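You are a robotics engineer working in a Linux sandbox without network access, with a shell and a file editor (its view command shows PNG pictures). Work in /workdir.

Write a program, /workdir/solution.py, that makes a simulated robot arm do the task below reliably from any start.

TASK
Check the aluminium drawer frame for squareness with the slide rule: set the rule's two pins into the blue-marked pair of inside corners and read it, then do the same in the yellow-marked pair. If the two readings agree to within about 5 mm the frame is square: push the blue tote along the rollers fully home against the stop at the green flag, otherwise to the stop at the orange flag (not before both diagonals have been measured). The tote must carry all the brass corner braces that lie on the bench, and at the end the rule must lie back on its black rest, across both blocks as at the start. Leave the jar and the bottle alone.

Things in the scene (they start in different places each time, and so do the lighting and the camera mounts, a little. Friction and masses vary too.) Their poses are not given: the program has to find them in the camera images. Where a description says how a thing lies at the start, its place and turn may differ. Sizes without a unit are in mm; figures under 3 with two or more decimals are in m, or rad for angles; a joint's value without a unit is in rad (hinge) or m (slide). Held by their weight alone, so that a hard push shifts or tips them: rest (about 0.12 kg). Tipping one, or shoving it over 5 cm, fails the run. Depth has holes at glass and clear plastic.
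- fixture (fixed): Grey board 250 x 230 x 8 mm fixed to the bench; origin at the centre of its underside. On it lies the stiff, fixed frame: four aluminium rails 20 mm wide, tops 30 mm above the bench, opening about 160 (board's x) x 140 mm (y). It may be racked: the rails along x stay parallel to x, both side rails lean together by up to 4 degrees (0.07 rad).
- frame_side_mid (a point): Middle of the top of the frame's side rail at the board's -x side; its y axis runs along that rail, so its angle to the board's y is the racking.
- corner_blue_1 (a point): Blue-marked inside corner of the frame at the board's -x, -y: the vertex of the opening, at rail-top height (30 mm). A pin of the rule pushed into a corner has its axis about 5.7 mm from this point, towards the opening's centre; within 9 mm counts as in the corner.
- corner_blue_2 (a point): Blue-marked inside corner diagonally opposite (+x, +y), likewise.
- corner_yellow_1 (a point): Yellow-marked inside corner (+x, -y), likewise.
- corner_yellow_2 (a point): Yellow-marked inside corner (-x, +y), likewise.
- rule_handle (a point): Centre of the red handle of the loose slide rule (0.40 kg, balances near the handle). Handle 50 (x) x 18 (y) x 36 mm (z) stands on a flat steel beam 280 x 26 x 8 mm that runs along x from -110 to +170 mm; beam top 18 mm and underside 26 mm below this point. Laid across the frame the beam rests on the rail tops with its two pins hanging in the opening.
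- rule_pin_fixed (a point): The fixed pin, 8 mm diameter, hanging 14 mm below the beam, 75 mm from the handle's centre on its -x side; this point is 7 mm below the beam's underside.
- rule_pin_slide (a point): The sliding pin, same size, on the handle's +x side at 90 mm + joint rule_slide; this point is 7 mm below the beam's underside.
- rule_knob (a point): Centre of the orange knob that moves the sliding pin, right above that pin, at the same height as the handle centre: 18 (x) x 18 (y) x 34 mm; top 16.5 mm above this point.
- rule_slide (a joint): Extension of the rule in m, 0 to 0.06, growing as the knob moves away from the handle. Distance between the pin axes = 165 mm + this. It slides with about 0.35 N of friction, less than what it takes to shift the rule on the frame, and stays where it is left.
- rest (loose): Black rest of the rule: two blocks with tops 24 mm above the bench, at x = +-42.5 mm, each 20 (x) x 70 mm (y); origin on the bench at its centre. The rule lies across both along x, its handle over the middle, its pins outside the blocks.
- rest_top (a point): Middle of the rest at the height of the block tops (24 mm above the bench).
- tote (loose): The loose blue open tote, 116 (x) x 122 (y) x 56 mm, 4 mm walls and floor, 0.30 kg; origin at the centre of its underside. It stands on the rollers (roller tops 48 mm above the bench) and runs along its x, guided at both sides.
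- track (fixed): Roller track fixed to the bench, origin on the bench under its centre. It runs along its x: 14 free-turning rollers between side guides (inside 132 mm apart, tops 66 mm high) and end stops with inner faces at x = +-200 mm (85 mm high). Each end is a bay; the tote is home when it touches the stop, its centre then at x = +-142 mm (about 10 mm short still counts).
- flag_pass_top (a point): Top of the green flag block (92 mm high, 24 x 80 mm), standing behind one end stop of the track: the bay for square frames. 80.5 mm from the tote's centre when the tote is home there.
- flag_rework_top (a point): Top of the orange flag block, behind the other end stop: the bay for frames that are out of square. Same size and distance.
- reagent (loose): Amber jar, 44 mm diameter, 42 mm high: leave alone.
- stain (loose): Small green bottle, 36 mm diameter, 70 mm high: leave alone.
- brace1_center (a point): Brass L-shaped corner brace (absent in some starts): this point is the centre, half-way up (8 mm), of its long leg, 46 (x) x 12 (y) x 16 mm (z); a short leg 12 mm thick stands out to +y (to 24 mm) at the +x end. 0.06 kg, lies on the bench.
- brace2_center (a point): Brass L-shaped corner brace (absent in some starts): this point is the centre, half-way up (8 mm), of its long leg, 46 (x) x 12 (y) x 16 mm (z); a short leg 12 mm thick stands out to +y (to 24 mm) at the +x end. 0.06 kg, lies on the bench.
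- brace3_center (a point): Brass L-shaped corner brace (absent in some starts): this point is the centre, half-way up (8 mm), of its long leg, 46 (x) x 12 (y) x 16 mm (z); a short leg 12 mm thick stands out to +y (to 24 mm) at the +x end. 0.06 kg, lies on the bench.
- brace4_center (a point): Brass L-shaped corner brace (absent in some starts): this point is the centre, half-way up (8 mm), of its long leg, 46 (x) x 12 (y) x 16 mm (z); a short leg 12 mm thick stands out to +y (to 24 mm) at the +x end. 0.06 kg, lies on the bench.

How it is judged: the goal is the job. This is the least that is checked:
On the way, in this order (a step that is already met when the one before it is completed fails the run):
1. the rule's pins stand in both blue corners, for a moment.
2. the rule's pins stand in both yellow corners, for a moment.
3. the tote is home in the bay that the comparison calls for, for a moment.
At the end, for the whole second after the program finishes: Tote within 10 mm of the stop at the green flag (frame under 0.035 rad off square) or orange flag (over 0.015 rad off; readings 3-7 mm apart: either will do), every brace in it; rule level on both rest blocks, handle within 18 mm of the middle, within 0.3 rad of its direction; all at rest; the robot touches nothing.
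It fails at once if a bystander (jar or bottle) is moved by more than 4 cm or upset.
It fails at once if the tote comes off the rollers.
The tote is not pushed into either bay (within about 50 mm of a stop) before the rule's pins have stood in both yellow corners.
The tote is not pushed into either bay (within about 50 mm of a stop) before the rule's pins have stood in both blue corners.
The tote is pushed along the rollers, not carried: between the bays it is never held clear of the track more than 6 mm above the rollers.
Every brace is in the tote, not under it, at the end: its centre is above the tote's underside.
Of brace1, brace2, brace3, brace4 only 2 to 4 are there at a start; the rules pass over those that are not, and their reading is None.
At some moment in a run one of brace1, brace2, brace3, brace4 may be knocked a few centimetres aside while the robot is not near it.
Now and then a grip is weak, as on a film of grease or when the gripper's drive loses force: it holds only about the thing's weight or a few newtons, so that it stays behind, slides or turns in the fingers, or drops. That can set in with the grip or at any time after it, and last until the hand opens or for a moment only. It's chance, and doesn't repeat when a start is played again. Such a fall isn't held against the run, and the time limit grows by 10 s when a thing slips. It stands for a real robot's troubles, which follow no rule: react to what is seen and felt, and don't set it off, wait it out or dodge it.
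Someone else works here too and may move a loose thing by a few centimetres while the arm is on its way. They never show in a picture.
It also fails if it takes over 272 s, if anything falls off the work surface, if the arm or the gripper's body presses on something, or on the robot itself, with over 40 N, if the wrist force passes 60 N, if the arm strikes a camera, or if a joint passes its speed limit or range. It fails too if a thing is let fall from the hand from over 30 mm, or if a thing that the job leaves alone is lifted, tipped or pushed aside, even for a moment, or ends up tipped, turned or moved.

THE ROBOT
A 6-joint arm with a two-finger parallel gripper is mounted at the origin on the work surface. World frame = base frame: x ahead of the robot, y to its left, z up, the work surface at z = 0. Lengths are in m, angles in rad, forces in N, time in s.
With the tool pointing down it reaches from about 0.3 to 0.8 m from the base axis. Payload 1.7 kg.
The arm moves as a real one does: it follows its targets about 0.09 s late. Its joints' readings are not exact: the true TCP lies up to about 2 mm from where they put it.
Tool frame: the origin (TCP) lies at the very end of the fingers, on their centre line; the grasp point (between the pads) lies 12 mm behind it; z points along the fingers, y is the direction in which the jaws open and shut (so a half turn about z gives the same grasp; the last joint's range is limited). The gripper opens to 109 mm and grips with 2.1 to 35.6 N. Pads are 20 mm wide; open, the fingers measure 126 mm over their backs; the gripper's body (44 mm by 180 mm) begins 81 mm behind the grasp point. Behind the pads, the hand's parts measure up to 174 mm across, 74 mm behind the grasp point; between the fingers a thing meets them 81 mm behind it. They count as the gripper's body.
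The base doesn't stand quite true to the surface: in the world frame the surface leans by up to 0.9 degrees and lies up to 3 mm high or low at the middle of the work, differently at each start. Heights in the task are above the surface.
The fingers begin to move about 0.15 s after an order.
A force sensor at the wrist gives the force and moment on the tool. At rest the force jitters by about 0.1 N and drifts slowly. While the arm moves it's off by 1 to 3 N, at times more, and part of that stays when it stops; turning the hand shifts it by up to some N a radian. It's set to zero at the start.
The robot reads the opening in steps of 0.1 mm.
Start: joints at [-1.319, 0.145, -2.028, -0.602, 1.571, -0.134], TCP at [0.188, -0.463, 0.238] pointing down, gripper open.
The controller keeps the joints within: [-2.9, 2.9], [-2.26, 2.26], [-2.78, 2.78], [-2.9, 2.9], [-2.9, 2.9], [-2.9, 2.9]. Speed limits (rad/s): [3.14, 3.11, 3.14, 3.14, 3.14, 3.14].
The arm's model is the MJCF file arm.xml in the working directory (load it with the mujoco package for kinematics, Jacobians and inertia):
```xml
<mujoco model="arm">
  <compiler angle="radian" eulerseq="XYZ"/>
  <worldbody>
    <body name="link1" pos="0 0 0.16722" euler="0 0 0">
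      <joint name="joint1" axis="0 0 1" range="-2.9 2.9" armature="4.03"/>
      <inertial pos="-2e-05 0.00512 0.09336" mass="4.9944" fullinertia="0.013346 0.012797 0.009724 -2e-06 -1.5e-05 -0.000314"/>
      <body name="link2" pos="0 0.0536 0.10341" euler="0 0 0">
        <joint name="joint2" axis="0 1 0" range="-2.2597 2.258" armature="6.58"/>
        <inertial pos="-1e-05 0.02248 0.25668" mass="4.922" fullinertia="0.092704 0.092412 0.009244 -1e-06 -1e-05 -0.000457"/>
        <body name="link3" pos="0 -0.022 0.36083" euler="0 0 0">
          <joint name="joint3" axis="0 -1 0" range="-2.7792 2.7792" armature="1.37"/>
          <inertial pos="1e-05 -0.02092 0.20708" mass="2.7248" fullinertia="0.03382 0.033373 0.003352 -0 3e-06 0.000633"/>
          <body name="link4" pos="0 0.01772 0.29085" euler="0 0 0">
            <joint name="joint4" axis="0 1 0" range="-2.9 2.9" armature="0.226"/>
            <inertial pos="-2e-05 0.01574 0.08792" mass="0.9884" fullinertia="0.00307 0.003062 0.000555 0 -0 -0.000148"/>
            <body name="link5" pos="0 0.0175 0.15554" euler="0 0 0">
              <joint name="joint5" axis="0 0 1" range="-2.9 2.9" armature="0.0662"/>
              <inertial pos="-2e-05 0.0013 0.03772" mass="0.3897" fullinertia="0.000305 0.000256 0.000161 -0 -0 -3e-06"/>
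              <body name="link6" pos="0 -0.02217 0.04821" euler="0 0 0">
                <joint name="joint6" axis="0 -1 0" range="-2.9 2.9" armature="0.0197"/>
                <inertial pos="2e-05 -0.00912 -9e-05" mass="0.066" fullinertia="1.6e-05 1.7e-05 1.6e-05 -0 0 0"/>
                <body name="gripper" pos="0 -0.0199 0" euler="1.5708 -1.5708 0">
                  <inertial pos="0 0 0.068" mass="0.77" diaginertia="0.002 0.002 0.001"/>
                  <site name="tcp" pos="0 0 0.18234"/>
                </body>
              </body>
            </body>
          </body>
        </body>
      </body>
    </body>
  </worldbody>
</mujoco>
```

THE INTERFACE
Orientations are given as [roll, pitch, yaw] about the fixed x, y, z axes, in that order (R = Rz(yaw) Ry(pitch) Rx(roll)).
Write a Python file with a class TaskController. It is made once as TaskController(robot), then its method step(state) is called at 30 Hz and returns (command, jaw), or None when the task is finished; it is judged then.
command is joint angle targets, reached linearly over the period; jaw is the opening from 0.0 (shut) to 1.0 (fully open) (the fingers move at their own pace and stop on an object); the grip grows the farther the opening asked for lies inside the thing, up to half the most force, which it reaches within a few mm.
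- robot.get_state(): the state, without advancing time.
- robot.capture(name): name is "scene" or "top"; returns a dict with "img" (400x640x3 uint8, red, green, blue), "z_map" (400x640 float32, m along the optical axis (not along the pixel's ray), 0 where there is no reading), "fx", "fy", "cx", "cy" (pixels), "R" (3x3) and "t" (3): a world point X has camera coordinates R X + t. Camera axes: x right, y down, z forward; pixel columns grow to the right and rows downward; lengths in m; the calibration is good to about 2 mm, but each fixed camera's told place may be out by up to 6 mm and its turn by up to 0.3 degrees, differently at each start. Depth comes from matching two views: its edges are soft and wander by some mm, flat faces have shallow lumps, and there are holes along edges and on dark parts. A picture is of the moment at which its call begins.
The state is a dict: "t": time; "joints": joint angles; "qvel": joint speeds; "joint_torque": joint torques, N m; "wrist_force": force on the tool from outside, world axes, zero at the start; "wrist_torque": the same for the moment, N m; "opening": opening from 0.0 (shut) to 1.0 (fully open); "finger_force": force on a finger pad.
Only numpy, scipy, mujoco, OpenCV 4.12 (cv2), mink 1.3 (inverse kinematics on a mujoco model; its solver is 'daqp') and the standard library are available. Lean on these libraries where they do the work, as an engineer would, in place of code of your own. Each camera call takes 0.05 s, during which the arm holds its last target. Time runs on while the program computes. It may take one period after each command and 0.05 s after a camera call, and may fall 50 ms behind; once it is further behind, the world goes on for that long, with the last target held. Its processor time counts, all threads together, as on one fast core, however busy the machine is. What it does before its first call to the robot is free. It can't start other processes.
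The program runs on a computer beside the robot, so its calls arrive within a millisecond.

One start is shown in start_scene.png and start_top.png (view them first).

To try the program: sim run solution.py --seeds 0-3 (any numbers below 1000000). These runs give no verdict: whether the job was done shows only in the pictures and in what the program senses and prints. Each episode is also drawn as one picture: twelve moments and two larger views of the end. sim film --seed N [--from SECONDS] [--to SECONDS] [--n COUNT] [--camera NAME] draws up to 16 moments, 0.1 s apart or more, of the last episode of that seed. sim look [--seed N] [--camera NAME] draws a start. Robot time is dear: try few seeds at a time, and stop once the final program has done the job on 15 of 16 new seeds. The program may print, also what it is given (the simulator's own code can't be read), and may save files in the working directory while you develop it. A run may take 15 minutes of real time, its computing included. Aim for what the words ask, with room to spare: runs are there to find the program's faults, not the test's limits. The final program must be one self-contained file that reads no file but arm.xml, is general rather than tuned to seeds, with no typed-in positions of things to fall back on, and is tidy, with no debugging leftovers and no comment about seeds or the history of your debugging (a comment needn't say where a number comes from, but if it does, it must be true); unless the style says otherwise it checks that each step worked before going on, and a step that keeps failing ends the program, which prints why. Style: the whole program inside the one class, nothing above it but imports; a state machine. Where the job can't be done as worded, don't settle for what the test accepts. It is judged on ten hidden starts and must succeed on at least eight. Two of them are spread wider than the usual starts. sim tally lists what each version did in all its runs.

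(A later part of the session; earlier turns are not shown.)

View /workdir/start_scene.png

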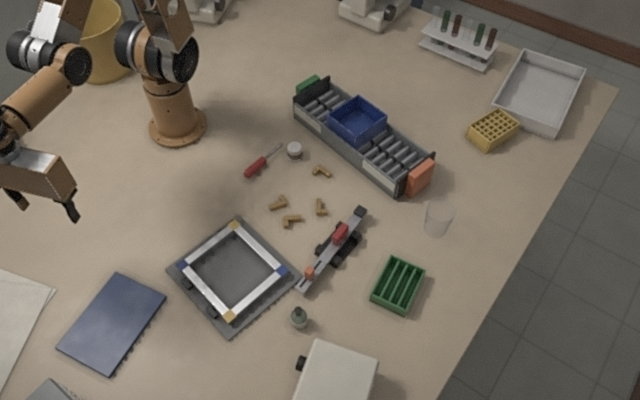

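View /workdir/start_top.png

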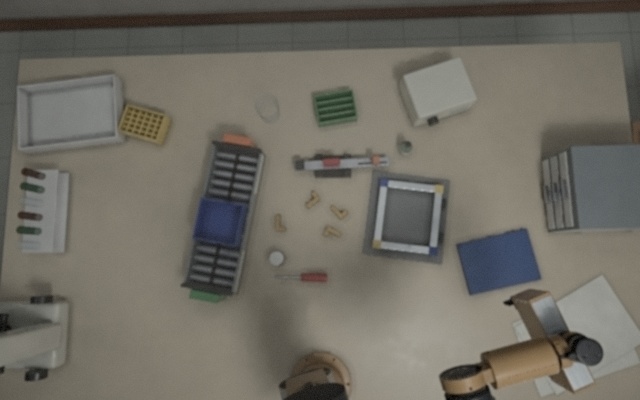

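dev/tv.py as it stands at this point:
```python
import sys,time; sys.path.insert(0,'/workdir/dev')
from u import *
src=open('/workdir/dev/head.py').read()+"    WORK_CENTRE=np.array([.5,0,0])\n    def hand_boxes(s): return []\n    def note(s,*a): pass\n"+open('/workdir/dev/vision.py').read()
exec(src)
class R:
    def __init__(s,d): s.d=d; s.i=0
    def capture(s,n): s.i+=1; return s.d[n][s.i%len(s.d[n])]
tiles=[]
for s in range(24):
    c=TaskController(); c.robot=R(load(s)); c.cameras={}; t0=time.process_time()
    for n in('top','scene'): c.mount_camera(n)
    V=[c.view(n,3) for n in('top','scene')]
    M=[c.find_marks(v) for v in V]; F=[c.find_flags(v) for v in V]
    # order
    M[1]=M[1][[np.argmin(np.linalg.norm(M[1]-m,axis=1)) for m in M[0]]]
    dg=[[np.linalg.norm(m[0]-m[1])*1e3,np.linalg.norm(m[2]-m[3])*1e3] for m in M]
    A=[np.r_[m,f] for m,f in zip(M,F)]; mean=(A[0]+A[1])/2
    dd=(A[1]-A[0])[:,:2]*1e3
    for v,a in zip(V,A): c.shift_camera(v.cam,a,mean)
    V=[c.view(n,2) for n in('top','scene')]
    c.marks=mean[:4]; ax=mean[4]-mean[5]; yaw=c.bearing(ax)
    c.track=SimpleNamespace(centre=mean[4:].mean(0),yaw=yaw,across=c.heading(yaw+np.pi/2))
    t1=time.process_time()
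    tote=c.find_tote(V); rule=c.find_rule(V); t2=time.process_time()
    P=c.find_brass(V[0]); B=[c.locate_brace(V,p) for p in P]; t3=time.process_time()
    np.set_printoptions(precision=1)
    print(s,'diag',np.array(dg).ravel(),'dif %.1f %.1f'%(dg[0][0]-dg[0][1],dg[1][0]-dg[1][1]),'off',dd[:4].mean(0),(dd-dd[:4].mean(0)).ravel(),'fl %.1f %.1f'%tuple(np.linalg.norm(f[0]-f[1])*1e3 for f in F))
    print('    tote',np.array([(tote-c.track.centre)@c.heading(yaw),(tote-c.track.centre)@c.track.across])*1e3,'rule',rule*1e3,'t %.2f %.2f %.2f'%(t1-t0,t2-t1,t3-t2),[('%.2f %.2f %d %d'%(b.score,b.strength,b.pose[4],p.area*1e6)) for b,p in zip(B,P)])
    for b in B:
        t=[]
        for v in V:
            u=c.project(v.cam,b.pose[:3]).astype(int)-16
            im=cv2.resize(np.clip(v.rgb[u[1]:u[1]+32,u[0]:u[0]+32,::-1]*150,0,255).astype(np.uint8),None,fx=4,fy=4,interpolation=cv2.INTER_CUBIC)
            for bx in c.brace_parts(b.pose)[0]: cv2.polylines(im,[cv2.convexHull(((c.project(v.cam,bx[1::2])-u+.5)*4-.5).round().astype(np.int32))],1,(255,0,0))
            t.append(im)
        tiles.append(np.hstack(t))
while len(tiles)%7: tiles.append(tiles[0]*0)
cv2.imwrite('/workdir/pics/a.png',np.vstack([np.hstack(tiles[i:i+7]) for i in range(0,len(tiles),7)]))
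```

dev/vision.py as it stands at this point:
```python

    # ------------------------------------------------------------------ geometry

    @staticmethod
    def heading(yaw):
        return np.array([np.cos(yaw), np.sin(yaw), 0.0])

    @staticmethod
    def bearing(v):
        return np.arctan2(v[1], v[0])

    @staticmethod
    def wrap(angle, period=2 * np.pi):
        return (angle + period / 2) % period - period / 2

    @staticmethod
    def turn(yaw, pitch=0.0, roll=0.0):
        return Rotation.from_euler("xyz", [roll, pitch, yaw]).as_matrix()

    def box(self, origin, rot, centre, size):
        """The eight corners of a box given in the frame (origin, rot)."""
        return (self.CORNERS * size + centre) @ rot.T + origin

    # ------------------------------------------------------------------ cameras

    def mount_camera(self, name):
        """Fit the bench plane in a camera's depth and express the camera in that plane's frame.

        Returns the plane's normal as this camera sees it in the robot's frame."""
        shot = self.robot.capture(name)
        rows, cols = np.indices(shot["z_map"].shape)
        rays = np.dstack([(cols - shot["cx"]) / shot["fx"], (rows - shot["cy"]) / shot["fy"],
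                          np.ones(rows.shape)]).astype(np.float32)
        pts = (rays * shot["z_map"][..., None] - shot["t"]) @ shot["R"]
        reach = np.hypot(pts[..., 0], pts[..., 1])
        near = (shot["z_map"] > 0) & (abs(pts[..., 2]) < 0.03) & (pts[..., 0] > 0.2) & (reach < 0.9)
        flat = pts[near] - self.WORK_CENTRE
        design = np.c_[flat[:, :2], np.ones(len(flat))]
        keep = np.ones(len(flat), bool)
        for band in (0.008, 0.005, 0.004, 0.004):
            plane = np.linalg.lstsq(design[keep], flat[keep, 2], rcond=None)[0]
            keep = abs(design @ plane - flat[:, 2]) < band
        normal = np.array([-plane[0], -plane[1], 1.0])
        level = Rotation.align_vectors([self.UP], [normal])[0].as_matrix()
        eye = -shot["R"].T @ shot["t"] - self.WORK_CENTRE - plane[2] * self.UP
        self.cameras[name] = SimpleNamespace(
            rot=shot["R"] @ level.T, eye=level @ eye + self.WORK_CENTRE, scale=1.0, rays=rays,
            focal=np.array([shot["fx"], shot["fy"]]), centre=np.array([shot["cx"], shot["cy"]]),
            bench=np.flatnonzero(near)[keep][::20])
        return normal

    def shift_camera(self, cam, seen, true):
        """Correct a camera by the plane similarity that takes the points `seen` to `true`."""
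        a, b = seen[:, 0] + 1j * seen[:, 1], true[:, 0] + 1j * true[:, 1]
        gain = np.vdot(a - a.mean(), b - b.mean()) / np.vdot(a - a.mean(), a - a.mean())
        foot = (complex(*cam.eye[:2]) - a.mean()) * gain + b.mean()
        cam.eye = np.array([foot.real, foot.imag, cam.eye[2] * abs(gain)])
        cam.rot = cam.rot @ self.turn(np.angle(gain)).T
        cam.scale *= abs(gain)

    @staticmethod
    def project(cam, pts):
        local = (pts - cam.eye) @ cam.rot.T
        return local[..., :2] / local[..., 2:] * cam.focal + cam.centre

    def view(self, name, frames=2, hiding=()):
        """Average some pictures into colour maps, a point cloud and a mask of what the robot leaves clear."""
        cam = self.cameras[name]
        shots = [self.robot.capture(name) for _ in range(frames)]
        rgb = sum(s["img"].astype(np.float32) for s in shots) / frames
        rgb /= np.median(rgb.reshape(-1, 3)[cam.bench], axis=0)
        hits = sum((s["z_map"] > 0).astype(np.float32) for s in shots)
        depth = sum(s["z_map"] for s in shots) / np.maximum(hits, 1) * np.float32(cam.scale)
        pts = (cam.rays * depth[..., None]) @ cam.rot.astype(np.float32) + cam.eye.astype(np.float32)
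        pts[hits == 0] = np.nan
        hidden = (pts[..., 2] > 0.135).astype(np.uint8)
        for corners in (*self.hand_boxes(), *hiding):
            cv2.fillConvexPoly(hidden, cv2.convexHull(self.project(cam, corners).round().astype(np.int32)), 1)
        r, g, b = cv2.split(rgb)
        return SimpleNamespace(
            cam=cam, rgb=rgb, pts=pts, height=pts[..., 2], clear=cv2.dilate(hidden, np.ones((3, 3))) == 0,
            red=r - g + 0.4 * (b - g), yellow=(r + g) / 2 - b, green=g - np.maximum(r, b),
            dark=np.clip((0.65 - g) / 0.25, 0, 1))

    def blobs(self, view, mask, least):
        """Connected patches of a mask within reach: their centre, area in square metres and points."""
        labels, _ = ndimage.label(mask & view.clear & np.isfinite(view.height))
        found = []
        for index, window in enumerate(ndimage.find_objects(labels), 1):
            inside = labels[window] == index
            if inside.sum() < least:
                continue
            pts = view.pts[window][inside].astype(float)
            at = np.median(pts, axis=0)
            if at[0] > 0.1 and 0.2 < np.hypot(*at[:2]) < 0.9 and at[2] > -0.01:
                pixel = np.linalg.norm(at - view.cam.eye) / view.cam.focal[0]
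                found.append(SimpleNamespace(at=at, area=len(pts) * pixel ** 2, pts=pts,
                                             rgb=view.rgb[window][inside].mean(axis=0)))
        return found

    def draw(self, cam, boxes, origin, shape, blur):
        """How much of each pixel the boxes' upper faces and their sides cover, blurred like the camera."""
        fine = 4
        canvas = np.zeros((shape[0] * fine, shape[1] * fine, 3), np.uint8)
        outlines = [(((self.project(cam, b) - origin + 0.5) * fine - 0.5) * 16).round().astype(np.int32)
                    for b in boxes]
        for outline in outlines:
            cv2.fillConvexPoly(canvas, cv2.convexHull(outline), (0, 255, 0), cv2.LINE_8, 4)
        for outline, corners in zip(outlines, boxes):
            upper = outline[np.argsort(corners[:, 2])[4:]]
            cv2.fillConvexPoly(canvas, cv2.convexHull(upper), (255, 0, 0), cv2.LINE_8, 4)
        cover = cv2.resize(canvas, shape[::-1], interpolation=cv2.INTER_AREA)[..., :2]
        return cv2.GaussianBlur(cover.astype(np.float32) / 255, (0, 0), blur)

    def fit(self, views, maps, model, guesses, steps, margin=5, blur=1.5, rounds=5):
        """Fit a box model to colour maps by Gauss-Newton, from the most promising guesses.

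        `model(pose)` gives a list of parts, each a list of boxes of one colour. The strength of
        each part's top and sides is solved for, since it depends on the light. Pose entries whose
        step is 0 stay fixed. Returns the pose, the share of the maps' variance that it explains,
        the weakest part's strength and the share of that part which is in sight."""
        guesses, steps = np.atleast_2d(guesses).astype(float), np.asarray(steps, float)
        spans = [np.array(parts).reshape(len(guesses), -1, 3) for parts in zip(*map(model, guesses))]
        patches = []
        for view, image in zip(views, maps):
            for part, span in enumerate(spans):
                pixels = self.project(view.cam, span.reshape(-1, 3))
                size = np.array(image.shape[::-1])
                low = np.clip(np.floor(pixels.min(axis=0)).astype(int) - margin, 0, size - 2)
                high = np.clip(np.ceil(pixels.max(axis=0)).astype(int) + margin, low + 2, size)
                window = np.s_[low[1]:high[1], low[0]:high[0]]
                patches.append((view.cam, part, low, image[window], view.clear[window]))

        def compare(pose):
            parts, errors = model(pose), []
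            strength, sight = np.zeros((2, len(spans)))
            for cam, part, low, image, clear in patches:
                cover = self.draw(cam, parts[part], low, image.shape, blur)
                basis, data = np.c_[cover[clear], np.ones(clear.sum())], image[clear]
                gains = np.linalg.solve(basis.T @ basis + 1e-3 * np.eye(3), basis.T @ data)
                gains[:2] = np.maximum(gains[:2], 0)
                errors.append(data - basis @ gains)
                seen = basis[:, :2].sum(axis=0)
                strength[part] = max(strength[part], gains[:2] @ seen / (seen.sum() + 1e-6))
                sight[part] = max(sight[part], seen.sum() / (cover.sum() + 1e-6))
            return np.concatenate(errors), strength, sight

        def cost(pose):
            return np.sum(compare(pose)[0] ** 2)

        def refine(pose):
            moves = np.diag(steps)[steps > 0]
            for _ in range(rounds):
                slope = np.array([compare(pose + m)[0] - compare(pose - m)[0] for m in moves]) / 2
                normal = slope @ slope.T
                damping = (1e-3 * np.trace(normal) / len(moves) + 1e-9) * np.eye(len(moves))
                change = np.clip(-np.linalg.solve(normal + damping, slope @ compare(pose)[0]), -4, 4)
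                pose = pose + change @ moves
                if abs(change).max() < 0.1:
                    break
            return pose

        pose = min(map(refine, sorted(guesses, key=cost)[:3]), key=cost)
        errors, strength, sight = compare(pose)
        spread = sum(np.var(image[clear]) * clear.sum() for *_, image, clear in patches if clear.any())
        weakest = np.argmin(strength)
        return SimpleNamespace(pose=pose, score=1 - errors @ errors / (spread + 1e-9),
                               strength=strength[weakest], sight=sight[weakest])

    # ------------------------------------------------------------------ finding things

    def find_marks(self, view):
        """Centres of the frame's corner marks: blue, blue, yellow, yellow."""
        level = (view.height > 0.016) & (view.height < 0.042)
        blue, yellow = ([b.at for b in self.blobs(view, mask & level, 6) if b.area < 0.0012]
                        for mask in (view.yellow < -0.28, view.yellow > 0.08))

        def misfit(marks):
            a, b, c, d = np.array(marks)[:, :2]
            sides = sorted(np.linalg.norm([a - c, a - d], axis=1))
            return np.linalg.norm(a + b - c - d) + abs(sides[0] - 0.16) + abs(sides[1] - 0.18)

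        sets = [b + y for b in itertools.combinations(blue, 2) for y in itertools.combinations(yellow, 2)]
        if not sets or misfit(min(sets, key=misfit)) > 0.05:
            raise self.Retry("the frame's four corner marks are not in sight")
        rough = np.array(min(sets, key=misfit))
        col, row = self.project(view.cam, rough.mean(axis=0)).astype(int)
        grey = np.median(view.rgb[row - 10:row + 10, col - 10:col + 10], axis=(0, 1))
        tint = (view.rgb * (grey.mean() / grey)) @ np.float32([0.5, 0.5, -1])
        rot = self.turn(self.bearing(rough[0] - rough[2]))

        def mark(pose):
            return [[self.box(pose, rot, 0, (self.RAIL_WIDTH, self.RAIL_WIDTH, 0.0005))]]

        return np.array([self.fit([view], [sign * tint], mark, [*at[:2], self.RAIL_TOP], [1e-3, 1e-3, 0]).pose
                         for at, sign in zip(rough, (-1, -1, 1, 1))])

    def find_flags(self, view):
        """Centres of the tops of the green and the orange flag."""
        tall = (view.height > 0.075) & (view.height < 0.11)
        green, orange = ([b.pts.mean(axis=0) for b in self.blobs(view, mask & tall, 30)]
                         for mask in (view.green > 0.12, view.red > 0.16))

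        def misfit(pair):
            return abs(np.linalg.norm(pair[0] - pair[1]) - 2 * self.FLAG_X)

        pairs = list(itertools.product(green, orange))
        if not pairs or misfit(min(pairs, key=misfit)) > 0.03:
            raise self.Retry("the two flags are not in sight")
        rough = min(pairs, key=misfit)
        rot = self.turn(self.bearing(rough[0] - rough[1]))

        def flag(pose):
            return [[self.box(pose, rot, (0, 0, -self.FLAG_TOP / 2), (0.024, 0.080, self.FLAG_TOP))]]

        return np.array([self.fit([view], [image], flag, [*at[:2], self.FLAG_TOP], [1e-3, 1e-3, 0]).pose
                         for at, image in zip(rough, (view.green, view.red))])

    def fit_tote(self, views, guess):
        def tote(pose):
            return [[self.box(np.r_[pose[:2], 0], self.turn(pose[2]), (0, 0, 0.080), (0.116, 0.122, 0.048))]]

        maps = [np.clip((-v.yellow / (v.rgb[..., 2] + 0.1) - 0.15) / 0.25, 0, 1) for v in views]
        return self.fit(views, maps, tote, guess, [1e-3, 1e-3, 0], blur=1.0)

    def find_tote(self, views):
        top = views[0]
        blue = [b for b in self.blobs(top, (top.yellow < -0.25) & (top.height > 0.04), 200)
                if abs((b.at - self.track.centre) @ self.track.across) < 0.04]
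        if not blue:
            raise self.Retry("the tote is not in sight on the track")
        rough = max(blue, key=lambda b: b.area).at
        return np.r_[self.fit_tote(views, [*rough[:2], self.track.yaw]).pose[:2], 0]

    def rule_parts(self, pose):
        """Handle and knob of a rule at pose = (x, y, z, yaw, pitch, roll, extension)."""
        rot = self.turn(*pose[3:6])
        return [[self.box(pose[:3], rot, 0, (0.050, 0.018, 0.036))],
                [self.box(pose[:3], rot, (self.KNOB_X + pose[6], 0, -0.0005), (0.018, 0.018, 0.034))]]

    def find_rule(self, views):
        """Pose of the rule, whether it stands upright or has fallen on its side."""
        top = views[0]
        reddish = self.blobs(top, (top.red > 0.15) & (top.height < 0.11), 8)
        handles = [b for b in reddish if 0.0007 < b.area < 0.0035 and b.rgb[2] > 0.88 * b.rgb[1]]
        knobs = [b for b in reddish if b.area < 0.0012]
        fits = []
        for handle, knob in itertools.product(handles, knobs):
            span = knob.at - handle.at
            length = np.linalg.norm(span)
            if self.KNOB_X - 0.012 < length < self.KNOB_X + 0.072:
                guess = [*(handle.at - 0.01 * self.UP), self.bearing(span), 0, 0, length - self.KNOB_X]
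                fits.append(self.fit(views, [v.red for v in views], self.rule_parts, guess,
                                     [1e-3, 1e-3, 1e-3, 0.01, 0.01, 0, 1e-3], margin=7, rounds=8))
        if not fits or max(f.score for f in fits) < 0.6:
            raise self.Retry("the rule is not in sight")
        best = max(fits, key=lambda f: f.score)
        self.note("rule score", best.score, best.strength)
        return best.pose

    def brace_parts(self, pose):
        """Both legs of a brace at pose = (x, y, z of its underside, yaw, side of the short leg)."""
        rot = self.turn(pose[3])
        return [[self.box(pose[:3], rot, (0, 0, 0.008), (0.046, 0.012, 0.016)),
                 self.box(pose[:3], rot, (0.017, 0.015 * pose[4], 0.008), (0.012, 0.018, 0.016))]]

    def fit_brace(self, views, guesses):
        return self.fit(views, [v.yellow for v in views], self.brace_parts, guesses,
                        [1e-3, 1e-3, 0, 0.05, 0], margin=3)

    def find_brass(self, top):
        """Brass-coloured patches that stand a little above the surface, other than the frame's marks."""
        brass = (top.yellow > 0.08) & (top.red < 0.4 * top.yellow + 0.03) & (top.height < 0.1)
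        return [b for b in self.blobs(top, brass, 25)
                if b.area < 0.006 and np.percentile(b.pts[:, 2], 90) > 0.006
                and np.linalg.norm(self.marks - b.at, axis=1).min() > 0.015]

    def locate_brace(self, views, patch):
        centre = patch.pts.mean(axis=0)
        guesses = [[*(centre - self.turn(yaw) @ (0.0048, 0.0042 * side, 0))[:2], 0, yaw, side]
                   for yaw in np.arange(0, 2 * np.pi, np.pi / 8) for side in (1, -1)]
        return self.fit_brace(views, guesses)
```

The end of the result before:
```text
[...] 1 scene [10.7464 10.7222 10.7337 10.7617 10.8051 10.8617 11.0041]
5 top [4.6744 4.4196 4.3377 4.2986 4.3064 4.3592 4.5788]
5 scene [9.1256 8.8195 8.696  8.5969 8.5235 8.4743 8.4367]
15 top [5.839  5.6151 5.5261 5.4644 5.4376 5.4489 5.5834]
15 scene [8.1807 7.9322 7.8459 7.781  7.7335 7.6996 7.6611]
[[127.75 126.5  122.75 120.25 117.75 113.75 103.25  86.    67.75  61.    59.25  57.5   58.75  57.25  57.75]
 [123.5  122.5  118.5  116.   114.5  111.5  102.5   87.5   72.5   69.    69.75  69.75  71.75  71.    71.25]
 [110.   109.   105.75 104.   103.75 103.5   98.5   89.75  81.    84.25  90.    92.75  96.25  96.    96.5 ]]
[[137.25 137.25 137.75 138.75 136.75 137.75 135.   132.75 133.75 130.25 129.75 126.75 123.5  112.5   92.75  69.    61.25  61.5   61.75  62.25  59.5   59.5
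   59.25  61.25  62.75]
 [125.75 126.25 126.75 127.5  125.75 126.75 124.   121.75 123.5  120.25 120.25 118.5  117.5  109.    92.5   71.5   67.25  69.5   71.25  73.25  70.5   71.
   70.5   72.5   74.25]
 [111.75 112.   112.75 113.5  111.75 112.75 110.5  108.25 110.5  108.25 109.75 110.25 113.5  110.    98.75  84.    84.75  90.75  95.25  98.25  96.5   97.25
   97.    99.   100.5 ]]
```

```bash
cd /workdir; python - <<'E'
t=open('dev/vision.py').read()
t=t.replace('''        rgb /= np.median(rgb.reshape(-1, 3)[cam.bench], axis=0)
''','''        grey = cv2.cvtColor(rgb, cv2.COLOR_RGB2GRAY)
        # The camera resolves colour more coarsely than brightness: match the two before comparing channels.
        rgb += (cv2.GaussianBlur(grey, (0, 0), 1.9) - grey)[..., None]
        rgb /= np.median(rgb.reshape(-1, 3)[cam.bench], axis=0)
        grey /= np.median(grey.ravel()[cam.bench])
''')
t=t.replace('''            red=r - g + 0.4 * (b - g), yellow=(r + g) / 2 - b, green=g - np.maximum(r, b),
            dark=np.clip((0.65 - g) / 0.25, 0, 1))''','''            grey=grey, red=r - g + 0.4 * (b - g), yellow=(r + g) / 2 - b, green=g - np.maximum(r, b),
            blue=1 - (r + g + 0.1) / (2 * b + 0.1))''')
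t=t.replace("blur=1.5, rounds","blur=2.1, rounds")
t=t.replace("(view.yellow < -0.28, view.yellow > 0.08)","(view.blue > 0.23, view.yellow > 0.04)")
a=t.index("        rough = np.array(min(sets"); b=t.index("    def find_flags")
t=t[:a]+'''        ring = np.array(min(sets, key=misfit))[[0, 2, 1, 3]]
        ring[:, 2] = self.RAIL_TOP
        for _ in range(2):
            rails = [self.trace_rail(view, ring[i - 1], ring[i]) for i in range(4)]
            for i in range(4):
                (a, u), (b, v) = rails[i], rails[(i + 1) % 4]
                ring[i] = a + u * np.cross(b - a, v)[2] / np.cross(u, v)[2]
        return ring[[0, 2, 1, 3]]

    def trace_rail(self, view, start, end):
        """Centre line (point, direction) of the bright rail that runs roughly from start to end."""
        side = self.heading(self.bearing(end - start) + np.pi / 2)
        along, across = np.linspace(0.15, 0.85, 48), np.arange(-0.020, 0.0201, 0.00025)
        pixels = self.project(view.cam, start + along[:, None, None] * (end - start) + across[:, None] * side)
        strip = ndimage.map_coordinates(view.grey, [pixels[..., 1], pixels[..., 0]], order=3, prefilter=False)
        slope = np.gradient(strip.reshape(4, 12, -1).mean(axis=1), axis=1)
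        half = len(across) // 2
        rising, falling = slope[:, :half].argmax(axis=1), half + slope[:, half:].argmin(axis=1)
        lean, offset = np.polyfit(along.reshape(4, 12).mean(axis=1), (across[rising] + across[falling]) / 2, 1)
        return start + offset * side, end - start + lean * side

'''+t[b:]
t=t.replace("np.clip((-v.yellow / (v.rgb[..., 2] + 0.1) - 0.15) / 0.25, 0, 1)","np.clip((v.blue - 0.15) / 0.25, 0, 1)").replace("blur=1.0)","blur=1.5)").replace("(top.yellow < -0.25)","(top.blue > 0.27)")
open('dev/vision.py','w').write(t)
E
python dev/tv.py
```

```text
0 diag [235.1 245.2 233.8 244.9] dif -10.1 -11.0 off [-5.3 -1.9] [-0.6 -0.4  0.6  0.2  0.2  0.5 -0.2 -0.3  1.4 -1.1  1.4 -5.9] fl 443.9 443.7
    tote [-14.6   0.3] rule [  652.4    38.2    46.5 -1520.5    20.5     0.      1.3] t 0.70 0.25 0.24 ['0.99 0.36 1 1094', '0.96 0.33 1 1180']
1 diag [243.4 237.5 241.4 235.2] dif 5.8 6.2 off [  9.2 -10.5] [-1.  -0.6  0.6  0.6 -0.8  0.6  1.2 -0.6 -0.6 -3.9  3.6 -7. ] fl 445.6 441.0
    tote [-23.7   1.3] rule [  647.9   -26.4    47.7 -1594.1     3.6     0.     38.9] t 0.41 0.23 0.47 ['0.99 0.24 1 986', '0.94 0.26 1 1039', '0.90 0.26 1 931', '0.92 0.26 1 1000']
2 diag [238.  241.3 238.8 242. ] dif -3.3 -3.3 off [-6.7  2.9] [ 0.1  0.5 -0.1 -0.5  0.3 -0.2 -0.3  0.2  1.1  0.7  1.2  4.2] fl 444.2 444.1
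    tote [6.7 0.8] rule [  623.6    17.1    50.5 -1628.1     9.2     0.     32.2] t 0.30 0.28 0.29 ['0.99 0.23 1 1115', '0.99 0.25 1 1273', '0.99 0.23 1 1143']
Traceback (most recent call last):
  File "/workdir/dev/tv.py", line 13, in <module>
    M=[c.find_marks(v) for v in V]; F=[c.find_flags(v) for v in V]
                                       ~~~~~~~~~~~~^^^
  File "<string>", line 262, in find_flags
TaskController.Retry: the two flags are not in sight
```

```bash
cd /workdir; python - <<'E'
t=open('dev/vision.py').read()
t=t.replace("(0, 0, -self.FLAG_TOP / 2), (0.024, 0.080, self.FLAG_TOP))","(0, 0, -0.004), (0.024, 0.080, 0.008))")
t=t.replace("(view.green > 0.12, view.red > 0.16)","(view.green > 0.07, view.red > 0.1)")
open('dev/vision.py','w').write(t)
E
cat > dev/tv2.py <<'E'
exec(open('/workdir/dev/tv.py').read().split('tiles=[]')[0])
np.set_printoptions(precision=1)
for s in range(24):
    c=TaskController(); c.robot=R(load(s)); c.cameras={}
    for n in('top','scene'): c.mount_camera(n)
    V=[c.view(n,3) for n in('top','scene')]
    M=[c.find_marks(v) for v in V]
    M[1]=M[1][[np.argmin(np.linalg.norm(M[1]-m,axis=1)) for m in M[0]]]
    dg=np.array([[np.linalg.norm(m[0]-m[1])*1e3,np.linalg.norm(m[2]-m[3])*1e3] for m in M])
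    for v,m in zip(V,M): v.cam.eye+=(M[0]+M[1]).mean(0)/2-m.mean(0)
    V=[c.view(n,3) for n in('top','scene')]; c.marks=(M[0]+M[1])/2
    F=c.find_flags(V[0]); yaw=c.bearing(F[0]-F[1]);c.track=SimpleNamespace(centre=F.mean(0),yaw=yaw,across=c.heading(yaw+np.pi/2))
    rule=c.find_rule(V); g=rule.copy(); g[2]=.05; g[4]=0
    r=[c.fit([v],[v.red],c.rule_parts,g,[1e-3,1e-3,0,.01,0,0,1e-3],margin=7).pose for v in V]
    tote=c.find_tote(V); T=[c.fit_tote([v],[*tote[:2],yaw]).pose for v in V]
    B=[c.locate_brace(V,p).pose for p in c.find_brass(V[0])]
    db=[(c.fit_brace(V[1:],b).pose-c.fit_brace(V[:1],b).pose)[[0,1,3]]*[1e3,1e3,57] for b in B]
    rot=np.mean([c.wrap(c.bearing(M[1][i]-M[1][i+1])-c.bearing(M[0][i]-M[0][i+1])) for i in(0,2)])
    print(s,'dg',dg.mean(1),dg[:,0]-dg[:,1],'rot %.1f'%(rot*1e3),'| rule z %.1f e %.1f'%(rule[2]*1e3,rule[6]*1e3),(r[1]-r[0])[[0,1,3,6]]*1e3,'| fl %.1f'%(np.linalg.norm(F[0]-F[1])*1e3),'tote',(T[1]-T[0])[:2]*1e3,'| br',len(B),np.mean(db,0),np.std(db,0))
E
python dev/tv2.py
```

```text
0 dg [240.2 239.4] [-10.1 -11. ] rot 1.6 | rule z 46.8 e 1.9 [ 1.1 -6.4  5.2 -2.7] | fl 444.8 tote [-2.2 -2.2] | br 2 [-1.4 -0.2 -1.1] [1.4 1.9 1.2]
1 dg [240.5 238.3] [5.8 6.2] rot 1.0 | rule z 46.9 e 39.3 [-0.4 -4.   7.9 -1. ] | fl 448.2 tote [ 0.2 -2.7] | br 4 [ 0.4 -2.6  0.1] [0.4 0.6 0.8]
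2 dg [239.7 240.4] [-3.3 -3.3] rot 2.1 | rule z 50.3 e 32.5 [-0.2  0.6 23.4 -0.1] | fl 443.7 tote [-2.5  6.3] | br 3 [ 0.7  1.6 -0.8] [0.5 0.7 1.1]
3 dg [241.6 239. ] [14.8 14.3] rot 0.1 | rule z 49.9 e 29.4 [-3.6 -1.9 14.  -1.6] | fl 447.0 tote [-3.6 -2.9] | br 3 [-0.5 -2.8 -0.7] [1.1 0.9 0.7]
4 dg [240.1 240.7] [-3.6 -2.6] rot 7.1 | rule z 50.8 e 39.0 [-0.5  0.1  6.4 -1.6] | fl 444.2 tote [-8.7  2.5] | br 2 [-2.2 -0.  -0.4] [0.4 0.2 0.7]
5 dg [239.9 240.4] [15.2 14.4] rot 10.3 | rule z 46.3 e 47.4 [ 0.9 -4.7  9.  -4.1] | fl 444.7 tote [-7.4  3. ] | br 3 [-3.2  1.7  0.1] [1.  1.5 1. ]
Traceback (most recent call last):
  File "/workdir/dev/tv2.py", line 13, in <module>
    rule=c.find_rule(V); g=rule.copy(); g[2]=.05; g[4]=0
  File "<string>", line 309, in find_rule
TaskController.Retry: the rule is not in sight
```

```bash
cd /workdir; cat > dev/tv3.py <<'E'
exec(open('/workdir/dev/tv.py').read().split('tiles=[]')[0])
np.set_printoptions(precision=2)
for s in range(0,24):
    c=TaskController(); c.robot=R(load(s)); c.cameras={}
    c.mount_camera('top'); top=c.view('top',2)
    print(s,[('%.2f,%.2f,%d a%d b/g%.2f r%.2f y%.2f'%(*b.at[:2],b.at[2]*1e3,b.area*1e6,b.rgb[2]/b.rgb[1],b.rgb[0]-b.rgb[1]+.4*(b.rgb[2]-b.rgb[1]),(b.rgb[0]+b.rgb[1])/2-b.rgb[2])) for b in c.blobs(top,(top.red>.08)&(top.height<.11),8) if b.at[0]>.55 and abs(b.at[1])<.22])
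E
python dev/tv3.py
```

```text
0 ['0.66,0.04,46 a2054 b/g1.08 r0.26 y0.08', '0.66,-0.05,50 a509 b/g0.95 r0.14 y0.11']
1 ['0.64,-0.02,39 a2110 b/g1.08 r0.27 y0.08', '0.64,-0.15,44 a594 b/g0.96 r0.15 y0.11']
2 ['0.63,0.01,48 a1815 b/g1.08 r0.24 y0.07', '0.62,-0.11,48 a412 b/g0.94 r0.14 y0.12']
3 ['0.65,-0.06,51 a2040 b/g1.09 r0.25 y0.08', '0.66,-0.18,50 a674 b/g0.96 r0.14 y0.11']
4 ['0.66,-0.16,40 a814 b/g1.01 r0.15 y0.07', '0.66,-0.03,48 a2110 b/g1.10 r0.24 y0.06']
5 ['0.68,0.03,42 a2202 b/g1.10 r0.26 y0.07', '0.67,-0.11,44 a777 b/g0.99 r0.15 y0.08']
6 ['0.63,-0.01,46 a1858 b/g1.09 r0.22 y0.05', '0.62,-0.15,52 a424 b/g0.97 r0.11 y0.08']
7 ['0.67,-0.06,49 a1970 b/g1.08 r0.26 y0.08', '0.67,-0.18,48 a522 b/g0.95 r0.13 y0.11']
8 ['0.66,-0.07,47 a2057 b/g1.11 r0.27 y0.06', '0.65,-0.17,48 a589 b/g0.97 r0.15 y0.10']
9 ['0.63,0.01,44 a1816 b/g1.09 r0.23 y0.06', '0.61,-0.12,49 a526 b/g0.96 r0.14 y0.11']
10 ['0.66,0.03,44 a1977 b/g1.08 r0.24 y0.06', '0.66,-0.10,44 a665 b/g0.97 r0.15 y0.10']
11 ['0.65,-0.19,47 a729 b/g0.99 r0.16 y0.09', '0.64,-0.08,49 a1922 b/g1.10 r0.23 y0.05']
12 ['0.67,-0.02,52 a1800 b/g1.09 r0.24 y0.07', '0.67,-0.12,52 a458 b/g0.95 r0.14 y0.12']
13 ['0.66,-0.07,53 a1751 b/g1.07 r0.24 y0.08', '0.66,-0.18,53 a439 b/g0.95 r0.13 y0.11']
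14 ['0.67,0.01,46 a2000 b/g1.08 r0.27 y0.08', '0.67,-0.12,48 a553 b/g1.01 r0.14 y0.06']
15 ['0.65,-0.06,52 a1459 b/g1.07 r0.21 y0.05', '0.65,-0.20,54 a384 b/g1.02 r0.13 y0.04']
16 ['0.67,0.04,48 a1756 b/g1.09 r0.25 y0.07', '0.65,-0.08,50 a510 b/g0.97 r0.15 y0.10']
17 ['0.62,-0.01,44 a1905 b/g1.07 r0.24 y0.08', '0.62,-0.15,50 a577 b/g0.97 r0.14 y0.10']
18 ['0.68,0.03,47 a1993 b/g1.10 r0.23 y0.06', '0.68,-0.10,55 a361 b/g0.96 r0.12 y0.08']
19 ['0.63,0.01,54 a1624 b/g1.06 r0.21 y0.06', '0.63,-0.11,51 a485 b/g0.97 r0.15 y0.10']
20 ['0.70,0.21,87 a2727 b/g0.89 r0.18 y0.19', '0.67,-0.09,43 a2080 b/g1.10 r0.25 y0.06', '0.67,-0.18,44 a583 b/g0.97 r0.14 y0.10']
21 ['0.64,-0.15,51 a456 b/g0.97 r0.13 y0.09', '0.63,-0.05,53 a1588 b/g1.08 r0.21 y0.05']
22 ['0.66,-0.00,45 a1738 b/g1.09 r0.23 y0.05', '0.65,-0.11,50 a459 b/g0.96 r0.13 y0.10']
23 ['0.64,-0.00,47 a1786 b/g1.10 r0.23 y0.05', '0.63,-0.11,50 a533 b/g1.04 r0.14 y0.03']
```

```bash
cd /workdir; python - <<'E'
t=open('dev/vision.py').read()
t=t.replace("(top.red > 0.15) & (top.height < 0.11), 8)","(top.red > 0.08) & (top.height < 0.125), 8)")
t=t.replace("if 0.0007 < b.area < 0.0035 and b.rgb[2] > 0.88 * b.rgb[1]]","if 0.001 < b.area < 0.004 and b.rgb[2] > b.rgb[1]]").replace("knobs = [b for b in reddish if b.area < 0.0012]","knobs = [b for b in reddish if b.area < 0.0014]")
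open('dev/vision.py','w').write(t)
E
python dev/tv2.py; cp dev/vision.py dev/vision_a.py
python - <<'E'
t=open('dev/vision.py').read()
t=t.replace("def draw(self, cam, boxes, origin, shape, blur):","def draw(self, cam, boxes, origin, shade, blur):").replace("        fine = 4\n","        fine, shape = 4, shade.shape\n")
t=t.replace("cv2.GaussianBlur(cover.astype(np.float32) / 255, (0, 0), blur)","cv2.GaussianBlur(cover * (shade[..., None] / 255), (0, 0), blur)")
t=t.replace("image[window], view.clear[window]))","view.grey[window], image[window], view.clear[window]))").replace("for cam, part, low, image, clear in patches","for cam, part, low, shade, image, clear in patches").replace("low, image.shape, blur)","low, shade, blur)")
t=t.replace("basis, data = np.c_[cover[clear], np.ones(clear.sum())], image[clear]","basis, data = np.c_[cover[clear].sum(1), 0*cover[clear][:,0], np.ones(clear.sum())], image[clear]")
open('dev/vision.py','w').write(t)
E
echo; python dev/tv2.py; cp dev/vision.py dev/vision_b.py
```

```text
0 dg [240.2 239.4] [-10.1 -11. ] rot 1.6 | rule z 45.6 e 1.5 [ 1.1 -6.4  2.2 -2.7] | fl 444.8 tote [-2.2 -2.2] | br 2 [-1.4 -0.2 -1.1] [1.4 1.9 1.2]
1 dg [240.5 238.3] [5.8 6.2] rot 1.0 | rule z 47.0 e 38.8 [-0.5 -4.  16.8 -0.6] | fl 448.2 tote [ 0.2 -2.7] | br 4 [ 0.4 -2.6  0.1] [0.4 0.6 0.8]
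2 dg [239.7 240.4] [-3.3 -3.3] rot 2.1 | rule z 50.5 e 32.5 [-0.1  0.6 23.9 -0.1] | fl 443.7 tote [-2.5  6.3] | br 3 [ 0.7  1.6 -0.8] [0.5 0.7 1.1]
3 dg [241.6 239. ] [14.8 14.3] rot 0.1 | rule z 51.0 e 28.5 [-3.1 -2.  13.  -1.6] | fl 447.0 tote [-3.6 -2.9] | br 3 [-0.5 -2.8 -0.7] [1.1 0.9 0.7]
4 dg [240.1 240.7] [-3.6 -2.6] rot 7.1 | rule z 50.7 e 38.9 [-0.6  0.1  6.9 -1.5] | fl 444.2 tote [-8.7  2.5] | br 2 [-2.2 -0.  -0.4] [0.4 0.2 0.7]
5 dg [239.9 240.4] [15.2 14.4] rot 10.3 | rule z 46.6 e 47.4 [ 0.9 -4.3  6.9 -3.9] | fl 444.7 tote [-7.4  3. ] | br 3 [-3.2  1.7  0.1] [1.  1.5 1. ]
6 dg [239.3 240.5] [-16.2 -15.9] rot -1.9 | rule z 48.7 e 48.6 [ 1.2 -0.2 13.7  0.3] | fl 444.9 tote [-1.6  3.5] | br 2 [-0.6  1.1 -0.3] [0.2 0.6 0.2]
7 dg [240.3 240. ] [7.  6.8] rot -5.3 | rule z 46.8 e 22.5 [ 0.  -2.  16.6  0. ] | fl 444.3 tote [ 2.5 -0.2] | br 2 [ 2.5 -0.4 -1.8] [1.1 0.3 0.9]
8 dg [240.5 240.4] [-11.  -11.6] rot 1.3 | rule z 49.7 e 9.0 [-1.9 -1.5 23.9 -0.4] | fl 445.8 tote [-6.5  0.6] | br 2 [-1.4  1.4 -1.4] [0.4 0.1 0.4]
9 dg [240.5 239.8] [-7.7 -7.2] rot 5.6 | rule z 48.2 e 40.5 [-0.4 -4.3  2.5 -2. ] | fl 444.8 tote [-6.3 -0.3] | br 2 [-4.3 -0.8 -1. ] [1.2 1.3 0. ]
10 dg [239.  239.2] [-0.5 -0.5] rot 2.8 | rule z 47.7 e 36.7 [ 0.9 -1.7  3.9 -0. ] | fl 443.4 tote [ 0.1 -0.7] | br 3 [-0.2  0.   0.1] [0.2 0.6 0.2]
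11 dg [240.6 240.9] [11.6 12.2] rot 3.4 | rule z 49.8 e 14.5 [-1.6 -0.9  8.  -1.8] | fl 447.8 tote [-2.5  1. ] | br 3 [ 0.1 -0.1  1.4] [0.4 0.6 1. ]
12 dg [240.1 240. ] [4.2 4.9] rot 1.0 | rule z 51.4 e 11.1 [-1.7 -2.2 16.7  0.4] | fl 445.2 tote [-3.8  0.1] | br 3 [ 0.6 -3.  -0.3] [0.2 0.7 0.4]
13 dg [241.  238.4] [13.4 14.9] rot 1.6 | rule z 51.6 e 19.7 [-2.4 -3.9 10.9 -1.4] | fl 449.9 tote [-1.  -2.5] | br 4 [-0.2 -2.5 -0. ] [0.6 1.  0.6]
14 dg [240.1 239.9] [-5.5 -4.4] rot -2.6 | rule z 49.6 e 36.3 [ 0.4 -0.4 11.  -0.6] | fl 444.0 tote [-1.9  2.5] | br 4 [ 0.8  0.2 -0.4] [1.3 1.  0.5]
15 dg [241.1 240.5] [-3.2 -2.9] rot -3.9 | rule z 47.3 e 47.6 [ 0.7 -3.2 -6.4 -0.6] | fl 447.3 tote [ 3.4 -3.1] | br 4 [ 1.3 -0.6 -1.2] [1.5 1.8 0.6]
16 dg [239.5 240.6] [-4.7 -4. ] rot 1.4 | rule z 51.0 e 33.9 [0.  0.4 7.6 1.4] | fl 443.3 tote [-5.9  5. ] | br 4 [-0.2  1.1 -0.4] [0.8 1.  1.2]
17 dg [240.9 239.6] [9.3 9.6] rot 4.0 | rule z 46.2 e 49.5 [ 0.7 -6.6 -5.9 -4.7] | fl 445.6 tote [-4.   1.8] | br 2 [-2.3 -0.3 -1.3] [0.7 0.  1.1]
18 dg [240.8 240.1] [-17.1 -14.7] rot -7.1 | rule z 48.2 e 44.5 [-0.2 -2.2  9.4 -0.3] | fl 445.8 tote [-2.1  2.5] | br 2 [ 0.7  0.6 -1.7] [0.6 0.7 0.2]
19 dg [242.3 240.4] [7.1 6.6] rot -1.5 | rule z 49.7 e 29.8 [-1.2 -4.1  6.5 -1.7] | fl 448.4 tote [-3.  -3.9] | br 3 [ 1.7 -4.5 -0.6] [0.5 0.9 0.7]
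20 dg [241.  240.3] [4.2 3.3] rot -5.2 | rule z 50.4 e 3.1 [-1.2 -2.   1.9 -1.4] | fl 447.5 tote [-1.7  0.7] | br 4 [ 0.1 -1.1  0.1] [1.4 1.9 2.4]

0 dg [240.2 239.4] [-10.1 -11. ] rot 1.6 | rule z 51.0 e 2.0 [-2.8 -2.9 25.  -0.7] | fl 443.3 tote [-4.1  0.1] | br 2 [-1.7 -1.4 -0.4] [0.5 1.  1.3]
1 dg [240.5 238.3] [5.8 6.2] rot 1.0 | rule z 52.1 e 39.3 [-3.6 -1.3 14.2 -0.6] | fl 446.0 tote [ 0.1 -2.9] | br 4 [-0.6 -2.3 -0.4] [0.6 0.6 1.7]
2 dg [239.7 240.4] [-3.3 -3.3] rot 2.1 | rule z 57.3 e 31.4 [-5.4  3.2 47.   0.8] | fl 442.6 tote [-2.6  4.5] | br 3 [-0.4  2.2 -1.4] [0.3 0.2 1.3]
3 dg [241.6 239. ] [14.8 14.3] rot 0.1 | rule z 57.3 e 28.2 [-7.1 -0.2 32.6 -1.5] | fl 447.0 tote [-5.7 -3.9] | br 3 [-2.7 -1.4  0. ] [0.7 0.8 0.9]
4 dg [240.1 240.7] [-3.6 -2.6] rot 7.1 | rule z 57.5 e 38.5 [-4.9  3.5 24.9  0.3] | fl 442.8 tote [-7.9  3.4] | br 2 [-3.3  0.9  0.6] [0.3 0.1 0.3]
5 dg [239.9 240.4] [15.2 14.4] rot 10.3 | rule z 52.1 e 46.8 [-2.9 -0.2 19.1 -1.5] | fl 442.3 tote [-7.6  2.7] | br 3 [-0.8 -1.7 -2.8] [2.6 1.2 3.6]
6 dg [239.3 240.5] [-16.2 -15.9] rot -1.9 | rule z 54.8 e 47.3 [-2.7  2.4 24.8  0.5] | fl 443.1 tote [-3.1  3.9] | br 2 [-1.5  2.2 -0.5] [0.1 0.  0.4]
7 dg [240.3 240. ] [7.  6.8] rot -5.3 | rule z 52.3 e 22.4 [-2.   1.  -3.   0.3] | fl 444.2 tote [0.  3.1] | br 2 [ 0.8  0.6 -0.5] [0.7 0.1 0.4]
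8 dg [240.5 240.4] [-11.  -11.6] rot 1.3 | rule z 55.2 e 10.2 [-4.2  2.1 24.9  0.6] | fl 444.1 tote [-4.7  1.5] | br 2 [-2.3  0.7 -0.3] [0.3 0.1 0.6]
9 dg [240.5 239.8] [-7.7 -7.2] rot 5.6 | rule z 53.1 e 40.1 [-4.1 -1.5 10.2 -0.9] | fl 443.5 tote [-5.9 -1.3] | br 2 [-2.9 -3.9 -2.5] [0.7 2.2 0.7]
10 dg [239.  239.2] [-0.5 -0.5] rot 2.8 | rule z 54.7 e 36.3 [-3.2  2.  19.3  1.3] | fl 442.3 tote [-2.2  1.5] | br 3 [-1.1  0.8  1.1] [0.3 0.7 0.4]
11 dg [240.6 240.9] [11.6 12.2] rot 3.4 | rule z 56.7 e 14.0 [-5.8  2.2 29.3 -0.1] | fl 444.5 tote [-1.7  1. ] | br 3 [-1.5  1.   0.6] [0.2 0.1 0.9]
12 dg [240.1 240. ] [4.2 4.9] rot 1.0 | rule z 57.7 e 14.0 [-7.4  1.6 43.4  1.3] | fl 443.0 tote [-3.7  0.8] | br 3 [-0.8 -1.2 -0.1] [0.3 0.8 1.6]
13 dg [241.  238.4] [13.4 14.9] rot 1.6 | rule z 61.8 e 18.7 [-9.6 -0.5 42.9 -1.2] | fl 448.0 tote [-0.5 -4.6] | br 4 [-1.3 -2.1 -0.4] [0.7 0.6 1.2]
14 dg [240.1 239.9] [-5.5 -4.4] rot -2.6 | rule z 54.3 e 36.7 [-2.4  2.5 13.6  0.3] | fl 443.0 tote [-2.9  3.4] | br 4 [-0.4  1.4  0.1] [0.5 0.3 0.2]
15 dg [241.1 240.5] [-3.2 -2.9] rot -3.9 | rule z 55.1 e 48.0 [-5.1  0.6 12.5  0. ] | fl 446.3 tote [ 2.7 -2.8] | br 4 [ 0.5 -0.9 -0.5] [0.6 0.5 0.6]
16 dg [239.5 240.6] [-4.7 -4. ] rot 1.4 | rule z 56.1 e 33.8 [-4.3  2.  21.2  0.3] | fl 440.9 tote [-5.2  5.5] | br 4 [-1.3  1.  -0.2] [0.5 0.3 1.5]
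17 dg [240.9 239.6] [9.3 9.6] rot 4.0 | rule z 52.3 e 48.2 [-3.9 -2.9 17.1 -2.4] | fl 444.9 tote [-5.4 -1.3] | br 2 [-1.8 -2.4 -0.4] [0.3 0.9 0.2]
18 dg [240.8 240.1] [-17.1 -14.7] rot -7.1 | rule z 54.8 e 43.3 [-4.2  0.3 13.9  0.1] | fl 444.2 tote [-0.7  2.4] | br 2 [-0.1  1.2 -1.7] [0.1 0.1 0.6]
19 dg [242.3 240.4] [7.1 6.6] rot -1.5 | rule z 57.7 e 29.4 [-6.9  0.1 31.8  0.2] | fl 446.5 tote [-2.8 -3.4] | br 3 [-0.2 -2.6  0.1] [0.4 0.3 0.9]
20 dg [241.  240.3] [4.2 3.3] rot -5.2 | rule z 56.5 e 3.7 [-5.1  1.1 22.1 -0.1] | fl 444.9 tote [-0.2  0.2] | br 4 [-0.9 -0.1  0. ] [0.4 0.9 2. ]
Traceback (most recent call last):
  File "/workdir/dev/tv2.py", line 12, in <module>
    F=c.find_flags(V[0]); yaw=c.bearing(F[0]-F[1]);c.track=SimpleNamespace(centre=F.mean(0),yaw=yaw,across=c.heading(yaw+np.pi/2))
  File "<string>", line 262, in find_flags
TaskController.Retry: the two flags are not in sight
Traceback (most recent call last):
  File "/workdir/dev/tv2.py", line 12, in <module>
    F=c.find_flags(V[0]); yaw=c.bearing(F[0]-F[1]);c.track=SimpleNamespace(centre=F.mean(0),yaw=yaw,across=c.heading(yaw+np.pi/2))
  File "<string>", line 262, in find_flags
TaskController.Retry: the two flags are not in sight
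```

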